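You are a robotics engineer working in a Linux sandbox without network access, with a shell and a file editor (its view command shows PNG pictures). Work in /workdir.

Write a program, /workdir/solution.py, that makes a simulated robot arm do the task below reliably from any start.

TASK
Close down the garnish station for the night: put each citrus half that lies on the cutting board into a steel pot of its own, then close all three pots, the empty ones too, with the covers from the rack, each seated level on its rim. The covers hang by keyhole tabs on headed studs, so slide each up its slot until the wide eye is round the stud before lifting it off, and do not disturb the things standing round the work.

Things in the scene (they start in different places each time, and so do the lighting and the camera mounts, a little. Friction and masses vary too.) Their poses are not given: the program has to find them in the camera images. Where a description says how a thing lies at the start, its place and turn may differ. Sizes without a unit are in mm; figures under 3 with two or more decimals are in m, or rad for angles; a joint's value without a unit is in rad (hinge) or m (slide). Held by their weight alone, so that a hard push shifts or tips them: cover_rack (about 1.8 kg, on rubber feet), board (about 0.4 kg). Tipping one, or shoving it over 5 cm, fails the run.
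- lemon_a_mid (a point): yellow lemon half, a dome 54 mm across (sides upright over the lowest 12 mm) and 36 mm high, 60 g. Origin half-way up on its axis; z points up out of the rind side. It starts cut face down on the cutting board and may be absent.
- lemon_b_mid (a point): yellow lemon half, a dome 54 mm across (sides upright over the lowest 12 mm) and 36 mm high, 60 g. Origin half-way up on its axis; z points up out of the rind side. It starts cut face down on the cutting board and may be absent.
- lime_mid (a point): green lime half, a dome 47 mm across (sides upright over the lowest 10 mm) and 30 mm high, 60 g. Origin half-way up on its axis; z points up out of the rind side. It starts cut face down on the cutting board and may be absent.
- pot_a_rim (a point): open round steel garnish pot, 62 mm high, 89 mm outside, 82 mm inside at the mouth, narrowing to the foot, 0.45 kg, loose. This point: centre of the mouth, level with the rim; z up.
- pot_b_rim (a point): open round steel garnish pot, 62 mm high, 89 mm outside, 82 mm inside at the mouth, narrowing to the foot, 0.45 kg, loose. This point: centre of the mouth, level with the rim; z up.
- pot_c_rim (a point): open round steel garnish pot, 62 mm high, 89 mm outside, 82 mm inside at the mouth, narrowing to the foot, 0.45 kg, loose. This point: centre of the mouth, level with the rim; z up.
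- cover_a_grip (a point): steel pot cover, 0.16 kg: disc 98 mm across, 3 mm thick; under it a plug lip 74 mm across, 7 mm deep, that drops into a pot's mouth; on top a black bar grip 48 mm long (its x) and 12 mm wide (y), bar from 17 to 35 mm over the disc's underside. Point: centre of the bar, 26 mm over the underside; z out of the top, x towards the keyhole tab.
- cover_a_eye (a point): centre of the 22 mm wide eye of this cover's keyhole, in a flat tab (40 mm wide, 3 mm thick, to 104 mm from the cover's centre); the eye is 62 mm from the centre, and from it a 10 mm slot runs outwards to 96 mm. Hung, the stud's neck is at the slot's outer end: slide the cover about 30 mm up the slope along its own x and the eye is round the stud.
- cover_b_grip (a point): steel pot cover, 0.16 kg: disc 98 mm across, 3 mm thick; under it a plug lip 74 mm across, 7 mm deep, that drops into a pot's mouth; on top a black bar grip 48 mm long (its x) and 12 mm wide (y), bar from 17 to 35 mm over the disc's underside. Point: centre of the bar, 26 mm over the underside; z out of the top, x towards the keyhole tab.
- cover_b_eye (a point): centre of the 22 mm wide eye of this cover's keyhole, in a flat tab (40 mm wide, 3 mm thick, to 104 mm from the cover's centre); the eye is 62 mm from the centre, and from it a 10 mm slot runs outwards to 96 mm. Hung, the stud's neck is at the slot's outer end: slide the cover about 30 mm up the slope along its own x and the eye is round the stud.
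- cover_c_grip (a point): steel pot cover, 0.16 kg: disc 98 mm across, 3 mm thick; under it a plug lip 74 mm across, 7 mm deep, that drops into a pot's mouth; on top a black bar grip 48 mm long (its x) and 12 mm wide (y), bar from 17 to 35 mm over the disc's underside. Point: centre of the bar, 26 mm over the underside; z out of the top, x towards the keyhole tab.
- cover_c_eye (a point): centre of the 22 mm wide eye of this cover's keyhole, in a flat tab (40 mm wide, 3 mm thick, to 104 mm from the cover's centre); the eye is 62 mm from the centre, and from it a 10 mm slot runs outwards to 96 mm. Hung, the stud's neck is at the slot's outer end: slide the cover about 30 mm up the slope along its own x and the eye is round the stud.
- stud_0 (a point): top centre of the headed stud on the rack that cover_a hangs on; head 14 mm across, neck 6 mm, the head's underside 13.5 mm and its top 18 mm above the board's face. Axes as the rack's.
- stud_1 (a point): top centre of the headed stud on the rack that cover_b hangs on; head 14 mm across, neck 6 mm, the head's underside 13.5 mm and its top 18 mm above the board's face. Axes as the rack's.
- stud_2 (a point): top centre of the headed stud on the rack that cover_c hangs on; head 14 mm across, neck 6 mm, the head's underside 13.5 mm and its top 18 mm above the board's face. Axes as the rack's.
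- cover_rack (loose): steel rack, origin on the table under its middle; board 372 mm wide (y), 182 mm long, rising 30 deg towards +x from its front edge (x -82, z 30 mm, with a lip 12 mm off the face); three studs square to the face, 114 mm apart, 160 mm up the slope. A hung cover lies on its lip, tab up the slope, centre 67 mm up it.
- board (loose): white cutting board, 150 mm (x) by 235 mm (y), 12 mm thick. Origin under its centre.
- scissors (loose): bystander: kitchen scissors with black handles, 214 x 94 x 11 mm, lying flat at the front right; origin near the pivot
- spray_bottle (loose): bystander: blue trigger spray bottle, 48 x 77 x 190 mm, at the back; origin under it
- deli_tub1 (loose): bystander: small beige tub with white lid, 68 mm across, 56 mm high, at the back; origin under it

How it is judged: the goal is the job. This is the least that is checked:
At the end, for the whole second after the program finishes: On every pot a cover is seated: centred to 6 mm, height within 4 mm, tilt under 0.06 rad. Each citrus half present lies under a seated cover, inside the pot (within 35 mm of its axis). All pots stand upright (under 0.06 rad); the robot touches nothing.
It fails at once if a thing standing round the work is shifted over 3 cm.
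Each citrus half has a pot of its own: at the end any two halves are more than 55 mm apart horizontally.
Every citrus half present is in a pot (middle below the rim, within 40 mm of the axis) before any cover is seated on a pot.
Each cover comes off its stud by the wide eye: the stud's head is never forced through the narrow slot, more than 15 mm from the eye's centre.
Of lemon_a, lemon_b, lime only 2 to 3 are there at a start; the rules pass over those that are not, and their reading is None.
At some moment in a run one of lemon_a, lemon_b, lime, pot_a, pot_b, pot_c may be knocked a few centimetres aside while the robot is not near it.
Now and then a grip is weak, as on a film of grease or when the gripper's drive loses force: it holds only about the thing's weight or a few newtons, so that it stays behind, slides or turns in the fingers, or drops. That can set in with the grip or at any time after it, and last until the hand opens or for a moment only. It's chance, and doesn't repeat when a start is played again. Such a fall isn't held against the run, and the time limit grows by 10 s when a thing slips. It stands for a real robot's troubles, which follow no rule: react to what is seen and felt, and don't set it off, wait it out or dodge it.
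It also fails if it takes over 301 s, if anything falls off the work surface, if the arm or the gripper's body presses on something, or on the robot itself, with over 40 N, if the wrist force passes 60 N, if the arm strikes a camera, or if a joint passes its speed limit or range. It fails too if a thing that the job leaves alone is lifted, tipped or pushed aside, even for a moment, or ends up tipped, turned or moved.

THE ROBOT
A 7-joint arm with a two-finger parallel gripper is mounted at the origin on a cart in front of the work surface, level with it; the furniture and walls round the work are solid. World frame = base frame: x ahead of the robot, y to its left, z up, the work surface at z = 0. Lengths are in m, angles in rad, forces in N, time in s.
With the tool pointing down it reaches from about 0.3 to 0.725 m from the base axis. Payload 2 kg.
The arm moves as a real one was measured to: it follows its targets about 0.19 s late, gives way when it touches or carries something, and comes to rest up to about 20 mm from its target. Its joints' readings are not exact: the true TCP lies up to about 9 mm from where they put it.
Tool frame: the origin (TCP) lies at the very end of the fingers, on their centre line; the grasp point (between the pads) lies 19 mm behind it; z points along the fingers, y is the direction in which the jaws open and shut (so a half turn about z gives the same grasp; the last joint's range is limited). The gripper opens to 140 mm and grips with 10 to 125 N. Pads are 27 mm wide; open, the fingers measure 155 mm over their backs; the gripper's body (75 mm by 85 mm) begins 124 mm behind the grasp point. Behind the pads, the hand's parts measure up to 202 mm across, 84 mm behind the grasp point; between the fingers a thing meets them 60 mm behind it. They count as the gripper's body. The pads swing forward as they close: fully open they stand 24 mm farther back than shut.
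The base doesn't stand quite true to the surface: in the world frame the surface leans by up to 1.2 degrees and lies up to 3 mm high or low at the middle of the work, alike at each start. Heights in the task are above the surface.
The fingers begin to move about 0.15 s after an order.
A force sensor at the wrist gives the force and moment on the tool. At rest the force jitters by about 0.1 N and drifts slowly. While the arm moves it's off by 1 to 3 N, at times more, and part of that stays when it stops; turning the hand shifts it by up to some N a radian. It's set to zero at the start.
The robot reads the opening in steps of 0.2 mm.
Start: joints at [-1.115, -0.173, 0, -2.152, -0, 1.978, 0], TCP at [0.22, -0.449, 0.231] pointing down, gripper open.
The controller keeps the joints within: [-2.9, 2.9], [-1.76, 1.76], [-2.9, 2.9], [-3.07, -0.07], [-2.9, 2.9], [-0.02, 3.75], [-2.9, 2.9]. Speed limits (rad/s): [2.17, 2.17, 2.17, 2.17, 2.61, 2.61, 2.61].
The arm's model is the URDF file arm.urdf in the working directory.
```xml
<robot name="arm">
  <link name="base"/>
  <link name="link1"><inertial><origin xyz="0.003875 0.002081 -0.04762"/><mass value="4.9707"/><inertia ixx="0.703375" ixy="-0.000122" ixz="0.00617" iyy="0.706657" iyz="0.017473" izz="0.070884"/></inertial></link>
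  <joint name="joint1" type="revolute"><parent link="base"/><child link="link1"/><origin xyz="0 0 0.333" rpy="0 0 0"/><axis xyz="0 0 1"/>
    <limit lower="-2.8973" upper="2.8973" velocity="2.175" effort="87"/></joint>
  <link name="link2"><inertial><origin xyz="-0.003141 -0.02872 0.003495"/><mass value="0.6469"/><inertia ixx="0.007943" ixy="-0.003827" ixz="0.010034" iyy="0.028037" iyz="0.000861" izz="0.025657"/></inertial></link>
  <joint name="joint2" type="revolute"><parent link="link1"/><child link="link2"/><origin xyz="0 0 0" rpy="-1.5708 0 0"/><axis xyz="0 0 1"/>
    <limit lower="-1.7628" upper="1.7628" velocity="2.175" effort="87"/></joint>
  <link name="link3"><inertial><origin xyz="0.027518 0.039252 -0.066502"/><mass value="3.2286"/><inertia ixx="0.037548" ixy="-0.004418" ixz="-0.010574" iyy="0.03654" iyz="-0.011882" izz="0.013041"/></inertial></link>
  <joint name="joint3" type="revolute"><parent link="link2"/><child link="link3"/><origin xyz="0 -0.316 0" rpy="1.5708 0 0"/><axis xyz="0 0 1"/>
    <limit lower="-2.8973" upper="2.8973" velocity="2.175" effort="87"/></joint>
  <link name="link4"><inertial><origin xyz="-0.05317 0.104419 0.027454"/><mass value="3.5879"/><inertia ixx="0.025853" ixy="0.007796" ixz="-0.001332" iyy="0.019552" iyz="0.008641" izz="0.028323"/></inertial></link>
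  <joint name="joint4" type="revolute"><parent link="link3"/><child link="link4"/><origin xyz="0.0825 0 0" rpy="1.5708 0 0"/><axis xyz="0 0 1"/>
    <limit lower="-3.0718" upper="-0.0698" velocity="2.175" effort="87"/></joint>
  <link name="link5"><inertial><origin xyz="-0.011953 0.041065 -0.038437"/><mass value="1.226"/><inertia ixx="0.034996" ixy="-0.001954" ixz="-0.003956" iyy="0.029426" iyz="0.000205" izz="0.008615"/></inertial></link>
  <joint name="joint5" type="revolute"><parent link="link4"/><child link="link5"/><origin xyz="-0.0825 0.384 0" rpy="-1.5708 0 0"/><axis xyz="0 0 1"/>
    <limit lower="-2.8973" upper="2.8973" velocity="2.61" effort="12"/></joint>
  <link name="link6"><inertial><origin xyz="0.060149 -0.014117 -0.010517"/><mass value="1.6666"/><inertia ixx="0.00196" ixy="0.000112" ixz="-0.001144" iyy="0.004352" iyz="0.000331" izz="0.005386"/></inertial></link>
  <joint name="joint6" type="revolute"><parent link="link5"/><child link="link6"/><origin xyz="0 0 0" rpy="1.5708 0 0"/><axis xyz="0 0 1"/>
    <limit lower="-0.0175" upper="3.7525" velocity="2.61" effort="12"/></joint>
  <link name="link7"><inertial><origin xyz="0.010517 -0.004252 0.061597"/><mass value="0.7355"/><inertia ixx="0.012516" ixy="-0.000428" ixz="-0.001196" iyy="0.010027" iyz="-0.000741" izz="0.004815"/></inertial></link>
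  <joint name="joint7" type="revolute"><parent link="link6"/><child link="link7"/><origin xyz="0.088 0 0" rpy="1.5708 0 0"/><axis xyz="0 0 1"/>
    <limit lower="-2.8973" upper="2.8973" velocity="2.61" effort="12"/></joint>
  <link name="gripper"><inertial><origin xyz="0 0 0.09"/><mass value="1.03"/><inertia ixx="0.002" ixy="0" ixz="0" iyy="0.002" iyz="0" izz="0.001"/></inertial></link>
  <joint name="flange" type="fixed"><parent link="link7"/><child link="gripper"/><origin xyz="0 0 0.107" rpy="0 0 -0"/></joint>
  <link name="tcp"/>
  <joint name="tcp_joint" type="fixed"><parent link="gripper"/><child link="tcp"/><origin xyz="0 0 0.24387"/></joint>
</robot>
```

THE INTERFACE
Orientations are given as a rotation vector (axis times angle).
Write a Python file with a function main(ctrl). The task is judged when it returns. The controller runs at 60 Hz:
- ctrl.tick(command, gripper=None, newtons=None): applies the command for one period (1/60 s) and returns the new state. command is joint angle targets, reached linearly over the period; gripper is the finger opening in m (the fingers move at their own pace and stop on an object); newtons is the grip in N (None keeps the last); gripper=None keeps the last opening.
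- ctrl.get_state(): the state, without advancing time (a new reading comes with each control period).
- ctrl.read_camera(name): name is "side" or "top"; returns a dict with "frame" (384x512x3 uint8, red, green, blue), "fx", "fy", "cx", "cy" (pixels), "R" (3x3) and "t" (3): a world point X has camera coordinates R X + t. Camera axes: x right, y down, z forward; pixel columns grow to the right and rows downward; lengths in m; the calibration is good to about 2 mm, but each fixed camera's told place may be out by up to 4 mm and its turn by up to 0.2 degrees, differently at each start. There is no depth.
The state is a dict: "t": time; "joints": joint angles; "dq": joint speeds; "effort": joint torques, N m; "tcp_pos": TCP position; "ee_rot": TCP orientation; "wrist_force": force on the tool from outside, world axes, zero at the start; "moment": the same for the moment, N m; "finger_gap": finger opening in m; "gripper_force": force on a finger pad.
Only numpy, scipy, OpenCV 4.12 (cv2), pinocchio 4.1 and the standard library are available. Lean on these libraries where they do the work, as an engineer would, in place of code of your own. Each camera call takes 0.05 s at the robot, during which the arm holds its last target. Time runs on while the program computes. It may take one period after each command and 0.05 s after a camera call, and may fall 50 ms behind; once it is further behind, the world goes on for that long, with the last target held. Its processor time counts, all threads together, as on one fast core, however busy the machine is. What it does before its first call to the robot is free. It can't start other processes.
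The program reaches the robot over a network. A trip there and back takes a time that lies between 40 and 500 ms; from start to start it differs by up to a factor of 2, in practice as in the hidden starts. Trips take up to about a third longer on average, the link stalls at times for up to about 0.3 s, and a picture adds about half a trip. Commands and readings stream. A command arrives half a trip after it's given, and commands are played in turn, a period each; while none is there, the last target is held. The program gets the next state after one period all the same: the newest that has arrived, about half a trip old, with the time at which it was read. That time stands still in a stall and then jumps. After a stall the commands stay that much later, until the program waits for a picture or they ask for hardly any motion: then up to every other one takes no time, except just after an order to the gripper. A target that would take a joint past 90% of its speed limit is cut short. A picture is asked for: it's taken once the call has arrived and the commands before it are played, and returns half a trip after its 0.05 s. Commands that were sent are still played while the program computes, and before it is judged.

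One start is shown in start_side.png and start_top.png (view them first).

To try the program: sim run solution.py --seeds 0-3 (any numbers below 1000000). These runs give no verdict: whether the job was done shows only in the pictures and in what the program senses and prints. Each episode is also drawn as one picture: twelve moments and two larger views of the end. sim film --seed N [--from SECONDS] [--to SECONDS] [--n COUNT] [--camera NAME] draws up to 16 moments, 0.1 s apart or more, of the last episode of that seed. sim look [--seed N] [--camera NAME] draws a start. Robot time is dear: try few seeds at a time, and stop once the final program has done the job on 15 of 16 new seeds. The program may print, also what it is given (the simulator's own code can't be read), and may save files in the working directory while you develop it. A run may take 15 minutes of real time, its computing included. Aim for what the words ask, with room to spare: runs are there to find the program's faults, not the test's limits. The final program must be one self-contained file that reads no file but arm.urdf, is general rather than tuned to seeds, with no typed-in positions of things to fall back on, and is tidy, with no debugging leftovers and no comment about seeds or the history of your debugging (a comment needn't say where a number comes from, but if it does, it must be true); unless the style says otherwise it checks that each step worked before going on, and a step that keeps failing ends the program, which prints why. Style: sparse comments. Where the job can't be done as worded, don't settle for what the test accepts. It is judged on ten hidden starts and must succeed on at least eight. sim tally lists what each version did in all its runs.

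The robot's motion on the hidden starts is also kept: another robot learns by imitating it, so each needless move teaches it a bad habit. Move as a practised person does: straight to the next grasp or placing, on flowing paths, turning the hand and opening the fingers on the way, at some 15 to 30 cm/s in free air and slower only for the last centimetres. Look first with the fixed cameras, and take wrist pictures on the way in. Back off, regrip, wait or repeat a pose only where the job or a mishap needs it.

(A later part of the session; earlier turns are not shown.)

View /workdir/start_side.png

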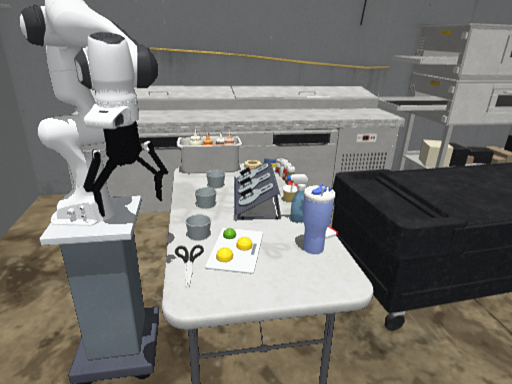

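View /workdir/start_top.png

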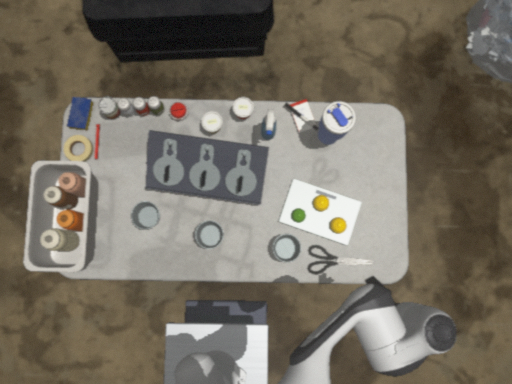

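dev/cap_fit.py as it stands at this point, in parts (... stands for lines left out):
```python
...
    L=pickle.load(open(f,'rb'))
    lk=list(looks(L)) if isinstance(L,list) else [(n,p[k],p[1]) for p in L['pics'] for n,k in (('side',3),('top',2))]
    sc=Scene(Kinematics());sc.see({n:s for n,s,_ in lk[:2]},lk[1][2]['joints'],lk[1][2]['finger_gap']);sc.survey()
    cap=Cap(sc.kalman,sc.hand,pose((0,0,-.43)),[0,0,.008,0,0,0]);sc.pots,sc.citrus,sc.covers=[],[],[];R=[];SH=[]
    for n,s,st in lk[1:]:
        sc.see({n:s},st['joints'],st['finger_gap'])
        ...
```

```bash
cd /workdir; python3 dev/cap_fit.py 33; sed -i 's/\[0,0,.008,0,0,0\]/[.001,.001,.008,0,0,0]/' dev/cap_fit.py; python3 dev/cap_fit.py 33
```

```text
[   0.      0.   -427.56] res [ 0.1  -0.15  0.07] [0.27 0.43 0.38] share 0.81 off [-2.97 -1.28  3.63 -9.   13.79 -7.33  1.37] surf -3.4 [ 7.63  2.19 -0.01]
[   0.      0.   -427.03] res [-0.04  0.   -0.05] [0.15 0.32 0.31] share 0.87 off [-0.04 -1.33  2.26 -7.73 12.76 -7.47  5.51] surf -3.2 [6.74 4.75 0.01]
[   0.     0.  -428.2] res [-0.03 -0.2   0.18] [0.15 0.38 0.43] share 0.87 off [ -2.6   -1.24   3.56 -11.2   12.96  -5.15  -2.34] surf -3.9 [ 7.85  2.11 -0.01]
[   0.01    0.39 -427.69] res [ 0.08 -0.14  0.07] [0.27 0.44 0.38] share 0.81 off [-2.99 -1.43  3.96 -8.89 13.35 -7.8   1.69] surf -3.2 [ 7.61  2.15 -0.01]
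[   0.05    0.49 -427.29] res [-0.05  0.07 -0.05] [0.15 0.36 0.31] share 0.87 off [ 0.25 -1.6   2.26 -7.8  12.3  -7.85  5.89] surf -3.1 [6.66 4.65 0.01]
[  -0.04   -0.09 -428.34] res [-0.03 -0.22  0.18] [0.15 0.4  0.43] share 0.87 off [ -2.51  -1.22   3.4  -11.24  12.99  -5.09  -2.37] surf -4.0 [ 7.83  2.16 -0.01]
```

```bash
cd /workdir; python3 - <<'E'
s=open('dev/p1.py').read()
def rep(a,b,n=1):
    global s
    assert s.count(a)>=1,a
    s=s.replace(a,b)
rep("ring(30 * MM, -430 * MM)","ring(33 * MM, -427.5 * MM)")
rep('''    """A step that cannot be completed."""
''','''    """The job cannot be finished."""


class Mishap(Exception):
    """A step went wrong in a way that looking and trying again may put right."""
''')
a=s.index("    def block(self, owner, solids):");b=s.index("    def image_of(")
s=s[:a]+'''    def paint(self, solids_by_owner):
        """Record for every pixel whose solid is nearest, and how near."""
        layers = [(self.in_camera(solid.mean(0))[2], owner, solid)
                  for owner, solids in solids_by_owner for solid in solids]
        layers.sort(key=lambda layer: -layer[0])
        self.depths = np.array([np.inf] + [depth for depth, _, _ in layers])
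        self.owners = np.array([0] + [id(owner) for _, owner, _ in layers])
        self.nearest = np.zeros(self.grey.shape, np.uint8)
        for label, (_, _, solid) in enumerate(layers, 1):
            corners = cv2.convexHull(np.round(self.project(solid)).astype(np.int32))
            cv2.fillConvexPoly(self.nearest, corners, label)
            cv2.polylines(self.nearest, [corners], True, label, 2)

    def in_sight(self, points, thing):
        """Which world points of a thing are not hidden by something else."""
        pixels = np.round(self.project(points)).astype(int)
        inside = np.clip(pixels, 3, np.array(self.grey.shape[::-1]) - 4)
        label = self.nearest[inside[..., 1], inside[..., 0]]
        in_front = self.in_camera(points)[..., 2] < self.depths[label] - 0.01
        return (pixels == inside).all(-1) & (in_front | (self.owners[label] == id(thing)))

'''+s[b:]
rep("        self.blockers = []\n","        self.paint([])\n")
a=s.index("    def support(self, outline");b=s.index("    def match(")
s=s[:a]+'''    def support(self, thing, rotations, positions):
        """Edge evidence for a thing at many trial poses: its sum, the points seen and in all."""
        outline = thing.outline(self, thing.pose)
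        if len(positions) > 100:
            outline = pick(outline, slice(None, None, 2))
        turned = np.swapaxes(rotations, -1, -2)
        points = outline.points @ turned + positions[:, None]
        seen = self.in_sight(points, thing)
        strength = self.response(*self.image_of(points, outline.tangents @ turned), outline.kinds)
        return (np.tanh(strength / 30) * seen).sum(1), seen.sum(1), len(outline.points)

'''+s[b:]
rep('''        return Match(information, pull, twist, agreeing / len(points), agreeing)''','''        return Match(information, pull, twist, agreeing / len(points))''')
rep("twist share count","twist share")
rep('''    """An uncertain pose relative to a parent; sigma is per axis of its own twist."""
''','''    """An uncertain pose relative to a parent; sigma is per axis of its own twist."""

    model_error = 0.4 * MM
''')
a=s.index("    def spread(self");b=s.index("    def correct(self, step):\n        self.local")
s=s[:a]+'''    def put(self, at):
        self.local = self.parent.pose.inverse() * at

'''+s[b:]
rep('''        self.citrus = self.cover = None
''','''        self.citrus = self.cover = None
''')
rep('''class Citrus(Frame):
''','''class Citrus(Frame):
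    model_error = 1.2 * MM

''')
rep("self.kind, self.pot = kind, None","self.kind, self.pot, self.seen_in_pot = kind, None, False")
rep('''    def solids(self):
        return [self.cloud]
''','''    @property
    def middle(self):
        return self.pose.act(self.height / 2 * Z)

    def solids(self):
        return [self.cloud]
''')
rep('''    def solids(self):
        return PLATE + BAR
''','''    def __init__(self, *frame):
        super().__init__(*frame)
        self.pot, self.on_rack = None, True

    def solids(self):
        return PLATE + BAR
''')
rep("view.trace(at, PLATE, BRIGHT, behind=BAR)","view.trace(at, PLATE, BRIGHT if self.on_rack else EITHER, behind=BAR)")
rep("view.trace(at, EYE, DARK)","view.trace(at, EYE, DARK if self.on_rack else EITHER)")
rep('''LIP = [np.r_[ring(37 * MM, 0), ring(37 * MM, -LIP_DEPTH)]]
''','')
open('dev/p1.py','w').write(s)
E
cat > dev/p2.py <<'E'


# ---------------------------------------------------------------- scene

# Standard deviations along and about a thing's own axes.
FIXED = np.zeros(6)
SLIDES = np.array([4 * MM, 4 * MM, 0, 0, 0, 0])
HANGS = np.array([0.5 * MM, 1 * MM, 0.2 * MM, 0, 0, 0.01])
GRIPPED = np.array([3 * MM, 0.1 * MM, 3 * MM, 0, 0.06, 0])
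FREE = np.array([4 * MM, 4 * MM, 5 * MM, 0.1, 0.1, 0.1])


def likeness(plan, half_size, layers):
    """Normalised correlation of the map with a drawing made of (solid, grey) layers."""
    half = np.round(np.array(half_size) / PLAN_STEP).astype(int)
    drawing = np.full(2 * half + 1, 170, np.uint8)
    for solid, grey in layers:
        corners = np.round((solid[:, 1::-1] / PLAN_STEP + half[::-1]) * 16).astype(np.int32)
        cv2.fillConvexPoly(drawing, cv2.convexHull(corners), grey, cv2.LINE_AA, 4)
    scores = cv2.matchTemplate(plan, drawing.astype(np.float32), cv2.TM_CCOEFF_NORMED)
    return np.pad(scores, [(h, h) for h in half])


def blobs(mask, least_area):
    """The pixels of each large enough patch of the mask."""
    count, labels, stats, _ = cv2.connectedComponentsWithStats(mask.astype(np.uint8))
    patches = []
    for label in np.nonzero(stats[1:, cv2.CC_STAT_AREA] >= least_area)[0] + 1:
        left, top, width, height, _ = stats[label]
        patches.append(np.argwhere(labels[top:top + height, left:left + width] == label)[:, ::-1] + (left, top))
    return patches


def citrus_patches(view):
    """(kind, centre pixel) of every patch with the colour of lemon or lime."""
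    red, green, blue = np.moveaxis(view.rgb, -1, 0)
    patches = blobs((green - blue > 25) & (blue < 0.65 * green) & (red < 1.35 * green), 35)
    return [("lemon" if np.mean((red - 0.85 * green)[patch[:, 1], patch[:, 0]]) > 0 else "lime", patch.mean(0))
            for patch in patches]


def within_reach(point):
    return REACH[0] < np.hypot(point[0], point[1]) < REACH[1]


def flat_distance(a, b):
    return np.linalg.norm((a - b)[..., :2], axis=-1)


def tilt_of(frame):
    return np.arccos(np.clip(frame.rotation[2, 2], -1, 1))


class Scene:
    def __init__(self, kinematics):
        self.kinematics = kinematics
        self.kalman = Filter()
        self.hand = Hand(self.kalman, kinematics)
        self.surface = Frame(self.kalman, None, pose((0.5, 0, 0)), [0, 0, 2 * MM, 0.012, 0.012, 0])
        self.cameras, self.views = {}, {}
        self.rack = self.face = self.bystanders = self.border = None
        self.pots, self.citrus, self.covers = [], [], []
        self.lost = set()

    @property
    def things(self):
        return [thing for thing in (*self.pots, *self.citrus, *self.covers) if thing not in self.lost]

    def see(self, shots, joints, gap):
        """Take in new pictures and use the hand in them to refine the calibration."""
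        self.hand.readings, self.hand.gap = joints, gap
        self.views = {}
        for name, shot in shots.items():
            if name not in self.cameras:
                told = pin.SE3(np.array(shot["R"], float), np.array(shot["t"], float)).inverse()
                self.cameras[name] = Frame(self.kalman, None, told, [2.3 * MM] * 3 + [0.002] * 3)
            self.views[name] = View(name, shot, self.cameras[name])
        self.repaint()
        self.observe(self.hand, 0.5)

    def repaint(self):
        solids = []
        for thing in (self.hand, *self.things):
            at = thing.pose
            solids.append((thing, [placed(at, solid) for solid in thing.solids()]))
        arm = (self.hand, self.kinematics.arm_solids(self.hand.readings))
        for name, view in self.views.items():
            view.paint(solids + [arm] if name == "top" else solids)

    def match(self, view, thing, prior):
        at = thing.pose
        outline = thing.outline(view, at)
        outline = pick(outline, view.in_sight(placed(at, outline.points), thing))
        return view.match(outline, at, prior) if len(outline.points) >= 15 else None

    def observe(self, thing, least_share=0.3):
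        """Fuse the thing's edges into the filter; returns in how many views they were found."""
        found = 0
        for name in sorted(self.views, reverse=True):
            view = self.views[name]
            jac = thing.relative_jacobian(view.camera)
            prior = jac @ self.kalman.cov @ jac.T + np.diag([thing.model_error ** 2] * 3 + [0.003 ** 2] * 3)
            match = self.match(view, thing, prior)
            if match and match.share >= least_share and match.twist @ np.linalg.solve(prior, match.twist) < 30:
                self.kalman.update(jac, prior, match.information, match.pull)
                found += 1
        return found

    def fit(self, thing, sigma, rounds=2):
        """Move a thing onto its edges in all views at once, leaving the calibration alone."""
        prior = np.diag(np.square(sigma))
        for _ in range(rounds):
            matches = [match for view in self.views.values() if (match := self.match(view, thing, prior))]
            information = sum((match.information for match in matches), np.zeros((6, 6)))
            pull = sum((match.pull for match in matches), np.zeros(6))
            thing.correct(prior @ np.linalg.solve(np.eye(6) + information @ prior, pull))
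        return self.support(thing)

    def supports(self, thing, rotations, positions):
        """Mean edge evidence, up to 1, for each trial pose; hidden outline counts little."""
        total, seen, whole = map(sum, zip(*(view.support(thing, rotations, positions)
                                            for view in self.views.values())))
        return total / np.maximum(seen, 0.4 * whole)

    def support(self, thing):
        return self.supports(thing, thing.pose.rotation, thing.position[None])[0]

    def visible_share(self, thing, name):
        view, at = self.views[name], thing.pose
        return view.in_sight(placed(at, thing.outline(view, at).points), thing).mean()

    def on_surface(self, point, height=0.0, yaw=0.0):
        x, y, _ = self.surface.pose.actInv(np.array(point, float))
        return pose((x, y, height), yaw)

    # ---- the first look

    def survey(self):
        self.survey_rack()
        self.survey_citrus()
        self.survey_pots()
        self.survey_bystanders()

    def survey_rack(self):
        plan = self.views["top"].plan(0.09)
        hung = [pose((HUNG_X, k * STUD_SPACING, LIP_DEPTH)) for k in (-1, 0, 1)]
        trials = []
        for yaw in np.arange(-0.6, 0.61, 0.06):
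            face = pose(yaw=yaw) * RACK_FACE
            layers = [(placed(face, RACK_BOARD), 60)]
            for solids, grey in ((PLATE, 140), (BAR, 10)):
                layers += [(placed(face * slot, solid), grey) for slot in hung for solid in solids]
            scores = likeness(plan, (0.12, 0.22), layers)
            row, column = np.unravel_index(scores.argmax(), scores.shape)
            trials.append((scores.max(), PLAN_X[row], PLAN_Y[column], yaw))
        _, x, y, yaw = max(trials)
        self.rack = Frame(self.kalman, self.surface, self.on_surface((x, y, 0), yaw=yaw),
                          [5 * MM, 5 * MM, 0, 0, 0, 0.03])
        self.face = Frame(self.kalman, self.rack, RACK_FACE, FIXED)
        self.covers = [Cover(self.kalman, self.face, slot, HANGS) for slot in hung]
        self.repaint()
        if not all(self.observe(self.covers[index], 0.5) for index in (1, 0, 2)):
            raise Mishap("the rack with its three covers was not found")

    def survey_citrus(self):
        top = self.views["top"]
        for kind, pixel in citrus_patches(top):
            point = top.at_height(pixel, BOARD_THICKNESS + CITRUS_SIZES[kind][1])
            if within_reach(point):
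                local = self.on_surface(point, BOARD_THICKNESS)
                self.citrus.append(Citrus(kind, self.kalman, self.surface, local, SLIDES))
        self.repaint()
        self.citrus = [half for half in self.citrus if self.observe(half, 0.4)]
        if not 2 <= len(self.citrus) <= 3:
            raise Mishap(f"{len(self.citrus)} citrus halves were seen on the board, not two or three")

    def survey_pots(self):
        scores = likeness(self.views["top"].plan(POT_HEIGHT), (0.056, 0.056),
                          [(ring(POT_RADIUS, 0), 70), (ring(30 * MM, 0), 170)])
        peaks = np.argwhere(scores == cv2.dilate(scores, np.ones((11, 11), np.uint8)))
        trial = Pot(self.kalman, self.surface, pose(), FIXED)
        found = []
        for row, column in sorted(peaks, key=lambda cell: -scores[tuple(cell)]):
            point = np.array([PLAN_X[row], PLAN_Y[column], 0])
            beside_rack = np.any(np.abs(self.rack.pose.actInv(point)[:2]) > (0.11, 0.21))
            if within_reach(point) and beside_rack and len(found) < 8:
                trial.local = self.on_surface(point)
                found.append(self.best_place(trial, 20 * MM))
        for support, at in sorted(found, key=lambda entry: -entry[0]):
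            apart = all(flat_distance(at.translation, pot.position) > 1.9 * POT_RADIUS for pot in self.pots)
            if apart and support > 0.2 and len(self.pots) < 3:
                self.pots.append(Pot(self.kalman, self.surface, self.on_surface(at.translation), SLIDES))
        self.repaint()
        if len(self.pots) < 3 or not all(self.observe(pot) for pot in self.pots):
            raise Mishap("the three pots were not found")

    def survey_bystanders(self):
        """Points to keep clear of: the tall blue things, the black scissors, the work's left end."""
        top = self.views["top"]
        blue = cv2.erode((top.rgb[..., 2] > 1.35 * top.rgb[..., 0] + 8).astype(np.uint8), np.ones((2, 2)))
        feet = top.at_height(np.argwhere(blue)[::6, ::-1], 0.08) * (1, 1, 0)
        black = top.at_height(np.argwhere((top.grey < 45) & (top.nearest == 0))[::3, ::-1], 0.01)
        black = black[flat_distance(black, self.citrus[0].position) < 0.35]
        self.bystanders = np.vstack([black] + [feet + z * Z for z in np.arange(0.03, 0.26, 0.04)])
        left = max(placed(self.face.pose, RACK_BOARD)[:, 1].max(),
                   max(pot.position[1] for pot in self.pots) + POT_RADIUS)
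        self.border = grid(np.arange(*REACH, 0.01), (left + 0.025,), (POT_HEIGHT,))

    # ---- keeping track

    def best_place(self, pot, radius):
        """(support, pose) of the likeliest place near its last one where a pot may stand."""
        steps = np.arange(-radius, radius + MM, 3.5 * MM)
        offsets = grid(steps, steps, (0,))
        positions = placed(pot.pose, offsets[np.linalg.norm(offsets, axis=1) <= radius])
        for other in self.pots:
            if other is not pot:
                positions = positions[flat_distance(positions, other.position) > 1.9 * POT_RADIUS]
        supports = self.supports(pot, pot.pose.rotation, positions)
        return supports.max(), pin.SE3(pot.pose.rotation, positions[supports.argmax()])

    def seems_moved(self, pot):
        here = self.support(pot)
        if here > 0.45:
            return False
        support, at = self.best_place(pot, 0.08)
        print('   moved?', list(self.views), round(here,2), round(support,2), np.round((at.translation-pot.position)*1e3))
        return support > max(here + 0.12, 0.25) and flat_distance(at.translation, pot.position) > 4 * MM

    def find_pot(self, pot):
        """Measure afresh where a pot stands; this needs a clear view from above."""
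        before = pot.local
        support, at = self.best_place(pot, 0.09)
        pot.put(at)
        print('   find pot', round(support,2), round(self.visible_share(pot, "top"),2), np.round((pot.local.translation-before.translation)*1e3))
        if support < 0.3 or self.visible_share(pot, "top") < 0.7:
            pot.local = before
            return False
        pot.attach(self.surface, self.on_surface(at.translation), SLIDES)
        self.repaint()
        return self.observe(pot) > 0

    def pot_under(self, pixel):
        point = self.views["top"].at_height(pixel, 0.025)
        return next((pot for pot in self.pots if flat_distance(point, pot.position) < 32 * MM), None)

    def stow(self, half, pot):
        half.pot, pot.citrus = pot, half
        half.attach(pot, pose(4 * MM * Z), FIXED)

    def lose(self, thing):
        thing.loosen(FIXED, self.surface)
        if thing.pot:
            setattr(thing.pot, "citrus" if thing in self.citrus else "cover", None)
        thing.pot = None
        self.lost.add(thing)

    def find_citrus(self, half):
        """Look for a half anywhere, lying any way up."""
        top = self.views["top"]
        others = [other.middle for other in self.citrus if other is not half and other not in self.lost]
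        turns = np.array([pose(yaw=yaw, pitch=pitch).rotation for pitch in (0, np.pi, 0.6, 2.2)
                          for yaw in (np.arange(8) * np.pi / 4 if pitch % np.pi else (0,))])
        for kind, pixel in citrus_patches(top):
            if kind != half.kind or any(np.linalg.norm(top.project(other) - pixel) < 8 for other in others):
                continue
            if pot := self.pot_under(pixel):
                if pot.citrus:
                    continue
                self.stow(half, pot)
                half.seen_in_pot = True
                return True
            heights = np.arange(half.height / 2 - 4 * MM, 0.14, 3 * MM)
            ray = np.array([top.at_height(pixel, z) for z in heights])
            if not within_reach(ray[0]):
                continue
            rotations, middles = np.tile(turns, (len(ray), 1, 1)), np.repeat(ray, len(turns), 0)
            positions = middles - rotations[:, :, 2] * half.height / 2
            half.put(pin.SE3(np.eye(3), positions[0]))
            best = np.argmax(self.supports(half, rotations, positions)
                             - middles[:, 2] - 0.04 * (rotations[:, 2, 2] < 0.9))
            half.put(pin.SE3(rotations[best], positions[best]))
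            support = self.fit(half, FREE)
            print('   find citrus', round(support,2), np.round(half.middle*1e3), round(tilt_of(half.pose),2))
            if support > 0.4 and self.visible_share(half, "top") > 0.7:
                half.loosen(FREE / 2)
                return True
        return False

    def review(self):
        """Use a top picture to follow knocked things and to check what is in the pots."""
        for pot in self.pots:
            if not pot.cover and self.visible_share(pot, "top") > 0.8 and self.seems_moved(pot):
                self.find_pot(pot)
        top = self.views["top"]
        filled = [self.pot_under(pixel) for _, pixel in citrus_patches(top)]
        for half in self.citrus:
            if half.pot in filled and half.pot:
                half.seen_in_pot = True
            elif half.parent is self.surface and half not in self.lost:
                if self.visible_share(half, "top") > 0.9 and self.support(half) < 0.4:
                    before = half.local
                    if not self.find_citrus(half):
                        half.local = before

    def in_hand_pose(self, cover):
        """Where a cover now sits in the fingers, and how clearly that is seen."""
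        before = cover.local
        support = self.fit(cover, GRIPPED)
        here=support; l0=cover.local
        if support < 0.5:
            best, start = cover.local, self.hand.pose * before
            slips = grid(np.arange(-36, 25, 3) * MM, np.arange(-15, 7, 3) * MM, np.arange(-0.9, 0.91, 0.075))
            rotations = start.rotation @ Rotation.from_rotvec(np.outer(slips[:, 2], Y)).as_matrix()
            bars = placed(start, BAR_CENTRE + np.outer(slips[:, 0], X) + np.outer(slips[:, 1], Z))
            positions = bars - rotations @ BAR_CENTRE
            index = self.supports(cover, rotations, positions).argmax()
            cover.put(pin.SE3(rotations[index], positions[index]))
            rival = self.fit(cover, GRIPPED)
            print('   rival', round(rival,2), np.round(pin.log6(before.actInv(cover.local)).vector[[0,2,4]]*1e3))
            if rival > support + 0.1:
                support = rival
            else:
                cover.local = best
        print('   in hand', round(here,2), np.round(pin.log6(before.actInv(l0)).vector[[0,2,4]]*1e3,1))
        found, cover.local = cover.local, before
        return found, support

    def stud_through(self, cover):
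        """The foot of the stud that stands in this cover's keyhole, if one does."""
        for k in (-1, 0, 1):
            foot = self.face.pose.act(np.array([STUD_X, k * STUD_SPACING, 0]))
            x, y, z = cover.pose.actInv(foot)
            if 48 * MM < x < 102 * MM and abs(y) < 12 * MM and z > -16 * MM:
                return foot
        return None

    def find_on_stud(self, cover):
        """Look for a cover along the slot of the stud nearest to it."""
        column = np.clip(np.round(self.face.pose.actInv(cover.position)[1] / STUD_SPACING), -1, 1)
        slots = grid(HUNG_X + np.arange(0, 40, 2) * MM, (column * STUD_SPACING,), (LIP_DEPTH,))
        positions = placed(self.face.pose, slots)
        if any(np.linalg.norm(positions - other.position, axis=1).min() < 0.03
               for other in self.covers if other is not cover):
            return False
        before = cover.local
        cover.on_rack = True
        cover.put(self.face.pose * pose(slots[0]))
        cover.put(self.face.pose * pose(slots[self.supports(cover, self.face.pose.rotation, positions).argmax()]))
        support = self.fit(cover, HANGS * (4, 1, 1, 1, 1, 1))
        print('   on stud', round(support,2), np.round(self.face.pose.actInv(cover.position)*1e3,1))
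        if support < 0.6:
            cover.local = before
        return support >= 0.6

    def find_cover(self, cover):
        """Look for a cover lying right way up near its last place, starting from its black bar."""
        top, before = self.views["top"], cover.local
        near = cover.position
        cover.on_rack = False
        surround = cv2.morphologyEx(top.grey, cv2.MORPH_CLOSE, np.ones((9, 9), np.uint8))
        others = [top.project(other.pose.act(BAR_CENTRE)) for other in self.covers
                  if other is not cover and other not in self.lost]
        tilts = grid(np.arange(-0.75, 0.76, 0.15), np.arange(-0.75, 0.76, 0.15), (0, np.pi))
        trials = []
        for patch in blobs((top.grey < 0.45 * surround) & (top.grey < 45), 15):
            pixel = patch.mean(0)
            if (len(patch) > 130 or flat_distance(top.at_height(pixel, 0.07), near) > 0.22
                    or any(np.linalg.norm(pixel - other) < 5 for other in others)):
                continue
            along = np.linalg.eigh(np.cov(patch.T))[1][:, 1]
            dx, dy, _ = top.at_height(pixel + along, 0.07) - top.at_height(pixel, 0.07)
            turns = Rotation.from_euler("xyz", tilts + (0, 0, np.arctan2(dy, dx))).as_matrix()
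            ray = np.array([top.at_height(pixel, z) for z in np.arange(0.025, 0.15, 0.006)])
            for half_turn in (0, 1):
                rotations = np.tile(turns[half_turn::2], (len(ray), 1, 1))
                positions = np.repeat(ray, len(turns) // 2, 0) - rotations @ BAR_CENTRE
                middle = len(positions) // 2
                cover.put(pin.SE3(rotations[middle], positions[middle]))
                supports = self.supports(cover, rotations, positions)
                trials += [(supports[i], pin.SE3(rotations[i], positions[i])) for i in np.argsort(-supports)[:4]]
        fits = [(0, before)]
        for _, at in sorted(trials, key=lambda trial: -trial[0])[:8]:
            cover.put(at)
            fits.append((self.fit(cover, FREE, 3), cover.local))
        support, cover.local = max(fits, key=lambda entry: entry[0])
        print('   find cover', len(trials), np.round([f[0] for f in fits],2), np.round(cover.position*1e3), np.round(pin.rpy.matrixToRpy(cover.pose.rotation),2))
        if support < 0.4 or self.visible_share(cover, "top") < 0.6:
            cover.local = before
            return False
        return True

    def seat_of(self, cover):
        """The pot on which a cover lies seated, if it does."""
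        pot = min(self.pots, key=lambda pot: flat_distance(pot.position, cover.position))
        local = pot.pose.actInv(cover.pose)
        offset, rise = np.linalg.norm(local.translation[:2]), abs(local.translation[2] - POT_HEIGHT)
        print('   seat', np.round(local.translation*1e3,1), round(tilt_of(local),3))
        centred = offset < 5 * MM and rise < 3.5 * MM and tilt_of(local) < 0.06
        carried_along = 0.015 < offset < 0.09 and rise < 2.5 * MM and tilt_of(local) < 0.045
        if carried_along:
            pot.local = self.on_surface(cover.position)
        return pot if centred or carried_along else None

    def seat(self, cover, pot):
        cover.pot, pot.cover = pot, cover
        cover.loosen(FIXED, pot)
E
python3 - <<'E'
s=open('/workdir/dev/p1.py').read()
s=s.replace("from scipy.spatial import cKDTree\n","from scipy.spatial import cKDTree\nfrom scipy.spatial.transform import Rotation\n")
open('/workdir/dev/p1.py','w').write(s)
s=open('/workdir/dev/p3.py').read()
a=s.index("    def move(self");b=s.index("    def brake(")
s=s[:a]+'''    def reaches(self, *goals):
        try:
            self.plan([Leg(goal, FAST) for goal in goals], 0.1)
        except Failure:
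            return False
        return True

    def move(self, *legs, blend=0.5, limit=15.0, watch=None):
        """Run the legs as one motion; returns False if a force above the limit stopped it.

        watch(leg index) is called every period and may raise a Mishap, which also stops the arm.
        """
        if self.at_rest:
            self.q = self.readings
        path, ends = self.plan(legs, blend)
        speeds = np.gradient(path, DT, axis=0)
        limits = np.broadcast_to(limit, len(legs))
        unloaded, pushed = self.force, 0
        for step, sample in enumerate(zip(path, speeds, np.gradient(speeds, DT, axis=0))):
            self.tick(*sample)
            leg = min(np.searchsorted(ends, step), len(legs) - 1)
            pushed = pushed + 1 if np.linalg.norm(self.force - unloaded) > limits[leg] else 0
            try:
                if watch:
                    watch(leg)
            except Mishap:
                self.brake(sample[1])
                raise
            if pushed >= 4:
                self.brake(sample[1])
                return False
        return True

'''+s[b:]
s=s.replace('''        self.hold(0.8, lambda: np.abs(self.state["dq"]).max() < 0.015)''','''        self.hold(0.8, lambda: self.at_rest)''')
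s=s.replace('''    @property
    def tool(self):''','''    @property
    def at_rest(self):
        return np.abs(self.state["dq"]).max() < 0.02

    @property
    def tool(self):''')
s=s.replace('''        self.settle()

    def hold''','''        self.settle()
        self.q = self.readings

    def hold''')
open('/workdir/dev/p3.py','w').write(s)
E
cat > dev/p4.py <<'E'


# ---------------------------------------------------------------- the job

DOWN = pose(roll=np.pi)
CITRUS_GRIP, COVER_GRIP = 25, 40
COVER_OPENING = 36 * MM
HOVER = 25 * MM
TOUCH = 6.0
ATTEMPTS = 5


def clearance(obstacles, cloud, poses, enough):
    points = np.vstack([placed(at, cloud) for at in poses])
    return min(obstacles.query(points, distance_upper_bound=enough)[0].min(), enough)


def backed(tool, distance):
    return tool * pose(-distance * Z)


class Job:
    def __init__(self, ctrl):
        self.kinematics = Kinematics()
        self.scene = Scene(self.kinematics)
        self.arm = Arm(ctrl, self.kinematics, self.scene.hand)
        self.home = self.arm.tool
        self.load, self.load_width = None, 0.0
        self.way_out = []
        self.setbacks = Counter()

    def run(self):
        self.first_look()
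        scene = self.scene
        while True:
            thing = self.next_thing()
            if thing is None:
                if self.all_seated():
                    return
                continue
            try:
                if thing in scene.lost:
                    self.find_lost(thing)
                elif thing in scene.citrus:
                    self.pot_citrus(thing)
                else:
                    self.close_pot(thing)
            except Mishap as mishap:
                self.note(thing, mishap)
                self.let_go()

    def next_thing(self):
        """Lost things, then citrus, then fallen covers, then the rest; from left to right."""
        scene = self.scene
        for group in (scene.lost, [half for half in scene.citrus if not half.pot],
                      [cover for cover in scene.covers if not cover.pot and scene.stud_through(cover) is None],
                      [cover for cover in scene.covers if not cover.pot]):
            if group:
                return max(group, key=lambda thing: thing.position[1])
        return None

    def note(self, thing, trouble):
        print(f"{self.arm.state['t']:.1f} s: {trouble}")
        self.setbacks[thing] += 1
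        if self.setbacks[thing] >= ATTEMPTS:
            raise Failure(f"gave up after {ATTEMPTS} setbacks with one thing; the last: {trouble}")

    # ---- looking

    def first_look(self):
        while True:
            try:
                self.scene.see(self.pictures("side", "top"), self.arm.readings, self.arm.gap)
                return self.scene.survey()
            except Mishap as mishap:
                self.note(None, mishap)
                self.scene = Scene(self.kinematics)
                self.arm.hand = self.scene.hand

    def pictures(self, *names):
        return {name: self.arm.picture(name) for name in names}

    def look(self, *names):
        self.scene.see(self.pictures(*names), self.arm.readings, self.arm.gap)
        if "top" in names:
            self.scene.review()

    def hides(self, q, points):
        """Whether the arm in this posture would stand between a camera and the points."""
        tool = self.kinematics.forward(q)
        solids = self.kinematics.arm_solids(q) + [placed(tool, hand_cloud(self.arm.gap))]
        if self.load:
            solids.append(placed(tool * self.load.local, self.load.cloud))
        for view in self.scene.views.values():
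            view.paint([(self.scene.hand, solids)])
            if not view.in_sight(points, None).all():
                return True
        return False

    def lookouts(self, points):
        """Tool poses, nearest first, from which the arm hides none of the points."""
        now = self.arm.tool
        bearing = np.arctan2(now.translation[1], now.translation[0])
        spots = [pose((radius * np.cos(angle), radius * np.sin(angle), z), yaw_of(now) + (angle - bearing) / 2) * DOWN
                 for radius, angle, z in grid((0.38, 0.5), np.arange(-1.1, 0.75, 0.12), (0.17, 0.26))]
        for spot in sorted(spots, key=lambda spot: np.linalg.norm(spot.translation - now.translation)):
            if spot.translation[1] < self.scene.border[0, 1] - 0.12 and self.arm.reaches(spot):
                if not self.hides(self.arm.plan([Leg(spot, FAST)], 0.1)[0][-1], points):
                    yield spot

    def step_aside(self, points, found):
        """Uncover the points and look, from farther off if need be, until found() is true."""
        nearest = next(self.lookouts(points), self.home)
        for spot in (nearest, self.home):
            self.travel(spot)
            self.look("side", "top")
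            if found():
                return True
        return False

    def find_lost(self, thing):
        scene = self.scene
        self.leave()
        self.look("side", "top")
        if thing in scene.citrus:
            name, finder = f"the {thing.kind} half", lambda: scene.find_citrus(thing)
        else:
            name, finder = "a cover", lambda: scene.find_on_stud(thing) or scene.find_cover(thing)
        around = thing.position * (1, 1, 0) + np.r_[ring(0.09, 0.04, 12), ring(0.03, 0.04, 4)]
        if not (self.stayed(thing) or finder() or self.step_aside(around, finder)):
            raise Failure(f"{name} was lost and cannot be seen lying where it could be gripped")
        scene.lost.remove(thing)
        if thing in scene.covers and (pot := scene.seat_of(thing)) and not pot.cover:
            scene.seat(thing, pot)

    def stayed(self, thing):
        """Whether a half that slipped is still where it was last seen at rest."""
        if thing not in self.scene.citrus:
            return False
        before, thing.local = thing.local, thing.rested
        if self.scene.fit(thing, SLIDES) > 0.7 and self.scene.visible_share(thing, "side") > 0.6:
            thing.loosen(SLIDES)
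            return True
        thing.local = before
        return False

    # ---- moving

    def obstacles(self, *ignored, extra=()):
        scene = self.scene
        clouds = [placed(thing.pose, thing.cloud) for thing in scene.things if thing not in ignored]
        return cKDTree(np.vstack([placed(scene.face.pose, RACK_CLOUD), scene.bystanders, *clouds, *extra]))

    def route(self, start, goal, gap):
        """Legs from start to goal, arching no higher than the things in between need."""
        cloud = hand_cloud(gap)
        if self.load:
            cloud = np.r_[cloud, placed(self.load.local, self.load.cloud)]
        obstacles = self.obstacles(self.load)
        margin = 0.85 * clearance(obstacles, cloud, [start, goal], 0.026)
        count = int(np.linalg.norm(start.translation - goal.translation) / 0.02) + 3
        for level in np.arange(min(start.translation[2], goal.translation[2]), 0.3, 0.012):
            out, back = (shifted(end, max(level - end.translation[2], 0) * Z) for end in (start, goal))
            if clearance(obstacles, cloud, [between(out, back, s) for s in np.linspace(0, 1, count)], margin) >= margin:
                break
        return [Leg(out, FAST), Leg(back, FAST), Leg(goal, BRISK)]

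    def travel(self, goal, opening=None, then=()):
        """Back out of the last place, go to the goal and on along the legs in one motion."""
        arm = self.arm
        way_out, self.way_out = self.way_out, []
        start = way_out[-1].goal if way_out else arm.tool
        legs = way_out + self.route(start, goal, opening or arm.gap) + list(then)

        def watch(leg):
            self.check_load()
            if opening and leg >= len(way_out):
                arm.opening = opening

        limits = [TOUCH if leg.speed < BRISK else 2.5 * TOUCH for leg in legs]
        if not arm.move(*legs, limit=limits, watch=watch):
            self.way_out = [Leg(backed(arm.tool, 0.04), BRISK)]
            raise Mishap("the hand met something on its way")

    def leave(self):
        way_out, self.way_out = self.way_out, []
        if way_out:
            self.arm.move(*way_out)

    def check_load(self, *_):
        if self.load and self.arm.gap < 0.5 * self.load_width:
            raise Mishap("the thing slipped out of the fingers")

    def close_fingers(self, newtons):
        """Grip, taking a top picture while the fingers close; returns the width held."""
        arm = self.arm
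        arm.opening, arm.newtons = 0.0, newtons
        arm.hold(DT)
        self.look("top")
        arm.hold(0.7, lambda: arm.state["gripper_force"] > 0.7 * newtons or arm.gap < 2 * MM)
        arm.hold(0.05)
        self.scene.hand.readings = arm.readings
        return arm.gap

    def open_fingers(self, opening):
        arm = self.arm
        arm.q, arm.payload, arm.opening, self.load = arm.readings, 0.0, opening, None
        self.scene.hand.readings = arm.readings
        arm.hold(0.25)

    def let_go(self):
        """After a mishap: whatever was held is now somewhere to be found."""
        if load := self.load:
            held = self.arm.gap > 0.5 * self.load_width
            self.open_fingers(self.load_width + (8 * MM if load in self.scene.citrus else 24 * MM))
            self.scene.lose(load)
            self.way_out = [Leg(backed(self.arm.tool, 0.045 if held else 0.02), BRISK)]

    def deliver(self, pot, over, lower):
        """Carry the load to over(HOVER), check the pot and lower; re-measure the pot if that fails."""
        scene = self.scene
        while True:
            self.travel(over(HOVER))
            self.look("side")
            self.check_load()
            trouble = "the pot has moved" if scene.seems_moved(pot) else lower()
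            if not trouble:
                return
            self.note(pot, trouble)
            if not self.step_aside(placed(pot.pose, ring(0.09, 0.05, 12)), lambda: scene.find_pot(pot)):
                raise Failure("a pot cannot be found")

    # ---- citrus

    def pot_citrus(self, half):
        scene = self.scene
        waiting = sum(not other.pot for other in scene.citrus)
        pot = sorted((pot for pot in scene.pots if not pot.citrus), key=lambda pot: pot.position[1])[waiting - 1]
        self.pick_citrus(half)
        yaw = yaw_of(self.arm.tool)
        # The pot narrows, so the fingers go only as deep as leaves them room to open.
        depth = np.interp(self.load_width, (45 * MM, 52 * MM), (26 * MM, 12 * MM))

        def over(height):
            return scene.surface.pose * pose(pot.local.translation + (POT_HEIGHT + height) * Z, yaw) * DOWN

        def lower():
            entered = self.arm.move(Leg(over(-depth), 0.07), blend=0.35, limit=TOUCH)
            self.way_out = [Leg(over(HOVER), BRISK)]
            if not entered and pot.pose.actInv(self.arm.tool.translation)[2] > POT_HEIGHT - 5 * MM:
                return "the citrus half met the pot's rim"

        self.deliver(pot, over, lower)
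        self.open_fingers(self.load_width + 6 * MM)
        scene.stow(half, pot)

    def pick_citrus(self, half):
        arm, scene = self.arm, self.scene
        opening = 2 * half.radius + 22 * MM

        def grasp(yaw):
            tips = scene.surface.pose.actInv(half.middle) - 0.3 * half.height * Z
            return scene.surface.pose * pose(tips - pad_setback(2 * half.radius) * Z, yaw) * DOWN

        obstacles, cloud, now = self.obstacles(half), hand_cloud(opening), yaw_of(arm.tool)
        yaws = [yaw for yaw in now + np.radians(np.arange(-170, 181, 10)) if -1.9 < wrapped(yaw) < 1.3]
        yaw = max(yaws, key=lambda yaw: clearance(obstacles, cloud, [grasp(yaw)], 0.016) - 0.004 * abs(yaw - now))
        half.rested = half.local
        self.travel(backed(grasp(yaw), 45 * MM), opening)
        self.look("side")
        if scene.visible_share(half, "side") > 0.4 and not scene.observe(half, 0.5):
            scene.lose(half)
            raise Mishap(f"the {half.kind} half has moved")
        half.rested = half.local
        if not arm.move(Leg(backed(grasp(yaw), 12 * MM), BRISK), Leg(grasp(yaw), SLOW), blend=0.35, limit=TOUCH):
            if arm.tool.translation[2] > grasp(yaw).translation[2] + 15 * MM:
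                self.way_out = [Leg(backed(arm.tool, 0.04), BRISK)]
                scene.lose(half)
                raise Mishap(f"a finger came down on the {half.kind} half")
            arm.move(Leg(backed(arm.tool, 4 * MM), SLOW), blend=0.3)
        width = self.close_fingers(CITRUS_GRIP)
        self.load, self.load_width, arm.payload = half, max(width, 0.9 * half.height), 0.6
        print('  citrus grip', round(arm.state['t'],1), round(width*1e3,1), np.round(arm.tool.actInv(half.middle)*1e3,1))
        half.loosen(FIXED, scene.hand)
        self.check_load()
        self.way_out = [Leg(backed(arm.tool, 50 * MM), BRISK)]

    # ---- covers

    def close_pot(self, cover):
        arm, scene = self.arm, self.scene
        open_pots = [pot for pot in scene.pots if not pot.cover]
        if scene.stud_through(cover) is None:
            pot = min(open_pots, key=lambda pot: flat_distance(pot.position, cover.position))
        else:
            pot = max(open_pots, key=lambda pot: pot.position[1])
        self.pick_cover(cover)
        yaw = self.tab_direction(cover, pot)

        def over(height):
            return pot.pose * pose((POT_HEIGHT + height) * Z, yaw) * cover.local.inverse()

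        self.deliver(pot, over, lambda: self.lower_cover(cover, pot, over))
        self.open_fingers(COVER_OPENING)
        scene.seat(cover, pot)
        cover.local = pose(POT_HEIGHT * Z, yaw)
        self.way_out = [Leg(backed(arm.tool, 42 * MM), BRISK)]

    def cover_grip(self, cover):
        """The tool's pose on the cover. It leans by half the slope, which spares the wrist."""
        slope = -np.arcsin(cover.pose.rotation[2, 0])
        obstacles, cloud, now = self.obstacles(cover), hand_cloud(COVER_OPENING), self.arm.tool

        def merit(grip):
            tool = cover.pose * grip
            turn = np.linalg.norm(pin.log3(tool.rotation.T @ now.rotation))
            return clearance(obstacles, cloud, [tool], 0.01) - 0.001 * turn

        grips = [pose((2 * MM, 0, 13 * MM), pitch=np.clip(-slope / 2, -0.4, 0.4)) * pose(yaw=yaw) * DOWN
                 for yaw in (0, np.pi)]
        for grip in sorted(grips, key=merit, reverse=True):
            if self.arm.reaches(cover.pose * grip):
                return grip
        raise Failure("a cover lies where the hand cannot grip it")

    def pick_cover(self, cover):
        arm, scene = self.arm, self.scene
        grip = self.cover_grip(cover)
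        grasp, stud = cover.pose * grip, scene.stud_through(cover)
        try:
            self.travel(backed(grasp, 50 * MM), COVER_OPENING,
                        [Leg(backed(grasp, 18 * MM), BRISK), Leg(grasp, SLOW)])
        except Mishap:
            scene.lose(cover)
            raise
        width = self.close_fingers(COVER_GRIP)
        self.load, self.load_width, arm.payload = cover, BAR_WIDTH, COVER_WEIGHT
        # The jaws centre and square the bar; only its place between them is left as it was.
        x, y, z = cover.pose.actInv(arm.tool.translation)
        print('  cover grip', round(arm.state['t'],1), round(width*1e3,1), np.round(np.array([x,y,z])*1e3,1), np.round(arm.force,1))
        cover.attach(scene.hand, pin.SE3(grip.rotation, np.array([x, 0, z])).inverse(), FIXED)
        if not 0.5 * BAR_WIDTH < width < 1.5 * BAR_WIDTH:
            raise Mishap("the fingers did not close on the cover's bar")
        if not all(half.seen_in_pot for half in scene.citrus):
            self.let_go()
            self.check_pots()
            raise Mishap("the pots had to be looked into before closing them")
        up = cover.pose.rotation[:, 2] if stud is not None else Z
        if stud is not None:
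            self.unhook(cover, stud)
        cover.on_rack = False
        self.way_out = [Leg(shifted(arm.tool, 14 * MM * up), SLOW), Leg(shifted(arm.tool, 32 * MM * up), BRISK)]

    def check_pots(self):
        scene = self.scene
        unseen = [half for half in scene.citrus if not half.seen_in_pot]
        self.step_aside(np.vstack([placed(half.pot.pose, POT) for half in unseen]),
                        lambda: all(half.seen_in_pot for half in unseen))
        for half in unseen:
            if not half.seen_in_pot:
                scene.lose(half)

    def unhook(self, cover, stud):
        """Slide the cover until its eye is round the stud, and see that it came along."""
        arm, scene = self.arm, self.scene
        target = stud + (LIP_DEPTH + MM) * scene.face.pose.rotation[:, 2]
        for _ in range(3):
            slide = target - cover.pose.act(EYE_X * X)
            if not arm.move(Leg(shifted(arm.tool, slide), 0.06), blend=0.3, limit=1.5 * TOUCH, watch=self.check_load):
                raise Mishap("the cover jammed in its slot")
            self.look("side")
            if self.slipped(cover) > 6 * MM:
                raise Mishap("the cover did not follow the fingers up its slot")
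            print('  eye', np.round(scene.face.pose.rotation.T@(cover.pose.act(EYE_X * X)-target)*1e3,1), np.round(arm.force,1))
            if np.linalg.norm(scene.face.pose.rotation[:, :2].T @ (target - cover.pose.act(EYE_X * X))) < 2.2 * MM:
                return
        raise Mishap("the cover's eye would not come round the stud")

    def slipped(self, cover):
        """Take over a clearly seen slip of the cover in the fingers; returns its size."""
        found, support = self.scene.in_hand_pose(cover)
        ends = np.array([BAR_CENTRE, 50 * MM * X, -50 * MM * X])
        size = np.linalg.norm(placed(found, ends) - placed(cover.local, ends), axis=1).max()
        if support < 0.35 or size < (2.5 if cover.on_rack else 5) * MM:
            return 0.0
        cover.local = found
        return size

    def lower_cover(self, cover, pot, over):
        """Press the cover lightly onto the pot; returns what went wrong, if anything."""
        arm, scene = self.arm, self.scene
        if self.slipped(cover):
            print(f"{arm.state['t']:.1f} s: the cover has shifted in the fingers")
            arm.move(Leg(over(HOVER), 0.08), blend=0.35, watch=self.check_load)
            arm.settle()
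        hanging = arm.force[2]

        def rise():
            scene.hand.readings = arm.readings
            return pot.pose.actInv(cover.position)[2] - POT_HEIGHT

        arm.move(Leg(over(12 * MM), 0.08), Leg(over(-6 * MM), 0.04), blend=0.3, limit=1.5 * TOUCH)
        arm.settle()
        print('  lowered', round(arm.state['t'],1), round(rise()*1e3,1), round(arm.force[2]-hanging,1), np.round(pot.pose.actInv(cover.position)*1e3,1))
        if 3 * MM < rise() < 10 * MM and self.setbacks[pot]:
            self.circle_in(over, rise)
        if -4.5 * MM < rise() < 3 * MM and arm.force[2] - hanging > 0.8:
            return None
        self.check_load()
        self.way_out = [Leg(shifted(arm.tool, (HOVER + 5 * MM - rise()) * Z), BRISK)]
        return "the cover did not seat"

    def circle_in(self, over, rise):
        """Rub the cover round on the rim in a widening spiral until its lip drops in."""
        def watch(_):
            if rise() < 2.5 * MM:
                raise Mishap("seated")

        angles = np.arange(1, 21) * np.pi / 4
        legs = [Leg(shifted(over(-2 * MM), (3 + 0.5 * a) * MM * np.array([np.cos(a), np.sin(a), 0])), 0.03)
                for a in angles]
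        with suppress(Mishap):
            self.arm.move(*legs, blend=0.3, watch=watch)
        self.arm.move(Leg(shifted(self.arm.tool, -6 * MM * Z), SLOW), blend=0.3)
        self.arm.settle()

    def all_seated(self):
        """Withdraw and check the covers with both cameras; any that is not seated is freed."""
        scene = self.scene
        self.step_aside(np.vstack([placed(cover.pose, PLATE[0]) for cover in scene.covers]), lambda: True)
        for cover in scene.covers:
            pot = cover.pot
            cover.loosen(FIXED, scene.surface)
            support = scene.fit(cover, FREE * (1, 1, 0.5, 0.3, 0.3, 1), 3)
            print('   final', round(support,2))
            if (support > 0.4 or scene.find_cover(cover)) and scene.seat_of(cover) is pot:
                scene.seat(cover, pot)
            else:
                self.note(cover, "a cover is not seated")
                scene.lose(cover)
        return not scene.lost


def main(ctrl):
    try:
        Job(ctrl).run()
        print("Done: the citrus is in the pots and all three covers are seated.")
    except (Failure, Mishap) as reason:
        print(f"Stopped: {reason}.")
E
sed -i 's/^from collections import namedtuple/from collections import Counter, namedtuple\nfrom contextlib import suppress/; s/self.kind, self.pot, self.seen_in_pot = kind, None, False/self.kind, self.rested = kind, self.local\n        self.pot, self.seen_in_pot = None, False/' dev/p1.py
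cat dev/p[1-4].py > solution.py;  time sim run dev/rec.py --seeds 0-3
```

```text
seed 0: ran (21.0 s, 0.21 s of it while the program computed)
  peaks (forces smoothed over 0.04 s; joint_speed as a share of its limit): {'wrist_N': 5.88, 'joint_speed': 0.44}
  printed:
      citrus grip 4.0 51.4 [ -0.5   0.1 -11.8]
       moved? ['side'] 0.34 0.36 [ 1. -3. -0.]
      citrus grip 12.2 51.4 [  0.    0.4 -12.1]
       moved? ['side'] 0.09 0.23 [ 0. 25.  0.]
      cover grip 18.7 10.1 [ 3.1 -1.  13.5] [-3.4 -0.2  1.8]
       in hand 0.84 [ -0.1  -1.8 -13.1]
      eye [-0.4 -0.4 -1.3] [-1.2  0.  -2.2]
    Traceback (most recent call last):
      File "/workdir/dev/rec.py", line 12, in main
        try: solution.main(r)
             ~~~~~~~~~~~~~^^^
      File "/workdir/solution.py", line 1514, in main
        Job(ctrl).run()
        ~~~~~~~~~~~~~^^
      File "/workdir/solution.py", line 1115, in run
        self.close_pot(thing)
        ~~~~~~~~~~~~~~^^^^^^^
      File "/workdir/solution.py", line 1366, in close_pot
        yaw = self.tab_direction(cover, pot)
              ^^^^^^^^^^^^^^^^^^
    AttributeError: 'Job' object has no attribute 'tab_direction'
    /workdir/dev/data/run_218780653760.pkl
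seed 1: ran (30.57 s, 0.25 s of it while the program computed)
  peaks (forces smoothed over 0.04 s; joint_speed as a share of its limit): {'wrist_N': 4.12, 'joint_speed': 0.49}
  printed:
       moved? ['top'] 0.43 0.42 [1. 0. 0.]
      citrus grip 3.8 44.5 [-0.3  0.2 -9.6]
       moved? ['side'] 0.32 0.3 [1. 0. 0.]
       moved? ['top'] 0.44 0.42 [0. 1. 0.]
      citrus grip 13.5 51.6 [ -0.    0.1 -12.1]
       moved? ['side'] 0.22 0.24 [ 1. 63.  0.]
      citrus grip 21.5 51.4 [  0.3   0.7 -12.1]
       moved? ['side'] 0.27 0.35 [-3. -3. -0.]
      cover grip 28.2 10.4 [ 2.9 -0.5 13.4] [-1.5  1.1  1.8]
       in hand 0.77 [ -0.2  -1.2 -14.3]
      eye [ 0.  -0.5  0.2] [ 0.   1.2 -1.2]
    Traceback (most recent call last):
      File "/workdir/dev/rec.py", line 12, in main
        try: solution.main(r)
             ~~~~~~~~~~~~~^^^
      File "/workdir/solution.py", line 1514, in main
        Job(ctrl).run()
        ~~~~~~~~~~~~~^^
      File "/workdir/solution.py", line 1115, in run
        self.close_pot(thing)
        ~~~~~~~~~~~~~~^^^^^^^
      File "/workdir/solution.py", line 1366, in close_pot
        yaw = self.tab_direction(cover, pot)
              ^^^^^^^^^^^^^^^^^^
    AttributeError: 'Job' object has no attribute 'tab_direction'
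    /workdir/dev/data/run_218790774062.pkl
seed 2: ran (30.88 s, 0.28 s of it while the program computed)
  peaks (forces smoothed over 0.04 s; joint_speed as a share of its limit): {'wrist_N': 5.73, 'joint_speed': 0.51}
  printed:
      citrus grip 4.0 51.6 [ -0.5  -0.1 -11.8]
       moved? ['side'] 0.33 0.34 [1. 0. 0.]
      citrus grip 13.4 44.7 [ 0.1 -0.1 -9.9]
       moved? ['side'] 0.23 0.23 [1. 0. 0.]
      citrus grip 21.9 51.6 [  0.1   0.4 -12.1]
       moved? ['side'] 0.23 0.3 [ 4. 56.  1.]
      cover grip 28.5 10.1 [ 2.9 -0.7 13.5] [-2.   0.2  2.2]
       in hand 0.88 [-1.  -1.5 27.9]
      eye [-0.8 -0.2 -2.8] [-0.6  0.4 -1. ]
    Traceback (most recent call last):
      File "/workdir/dev/rec.py", line 12, in main
        try: solution.main(r)
             ~~~~~~~~~~~~~^^^
      File "/workdir/solution.py", line 1514, in main
        Job(ctrl).run()
        ~~~~~~~~~~~~~^^
      File "/workdir/solution.py", line 1115, in run
        self.close_pot(thing)
        ~~~~~~~~~~~~~~^^^^^^^
      File "/workdir/solution.py", line 1366, in close_pot
        yaw = self.tab_direction(cover, pot)
              ^^^^^^^^^^^^^^^^^^
    AttributeError: 'Job' object has no attribute 'tab_direction'
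    /workdir/dev/data/run_218795305415.pkl
seed 3: ran (49.23 s, 0.97 s of it while the program computed)
  peaks (forces smoothed over 0.04 s; joint_speed as a share of its limit): {'wrist_N': 4.11, 'joint_speed': 0.33}
  printed:
      citrus grip 3.9 51.4 [ -0.9   0.2 -11.8]
       moved? ['side'] 0.08 0.2 [46. 29. -0.]
      citrus grip 14.0 44.5 [ 0.   0.5 -9.7]
       moved? ['side'] 0.01 0.38 [ 4. 63.  1.]
    17.0 s: the pot has moved
       find pot 0.21 0.0 [-3.  8. -0.]
       find pot 0.5 1.0 [-2.  1. -0.]
       moved? ['side'] 0.01 0.35 [ 4. 67.  1.]
    24.5 s: the pot has moved
       find pot 0.2 0.0 [-2.  8.  0.]
       find pot 0.5 1.0 [-3.  1. -0.]
       moved? ['side'] -0.06 0.35 [-24.  74.   1.]
    32.0 s: the pot has moved
       find pot 0.38 0.0 [-24.  85.  -0.]
       moved? ['side', 'top'] 0.0 0.47 [-24.  67.   1.]
       find pot 0.47 1.0 [-24.  68.  -0.]
       find pot 0.45 1.0 [ 1.  1. -0.]
       moved? ['side'] 0.07 0.33 [ 0. 21.  0.]
    39.9 s: the pot has moved
       find pot 0.41 0.0 [ 1. 18.  0.]
       find pot 0.45 1.0 [1. 1. 0.]
       moved? ['side'] 0.07 0.34 [ 0. 21.  0.]
    47.8 s: the pot has moved
    Stopped: gave up after 5 setbacks with one thing; the last: the pot has moved.
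    /workdir/dev/data/run_218823727288.pkl
seed 0 drawn, picture: /workdir/pics/film_15_0.png
seed 1 drawn, picture: /workdir/pics/film_15_1.png
seed 2 drawn, picture: /workdir/pics/film_15_2.png
seed 3 drawn, picture: /workdir/pics/film_15_3.png
4 run

real	1m19.032s
user	0m0.023s
sys	0m0.007s
```

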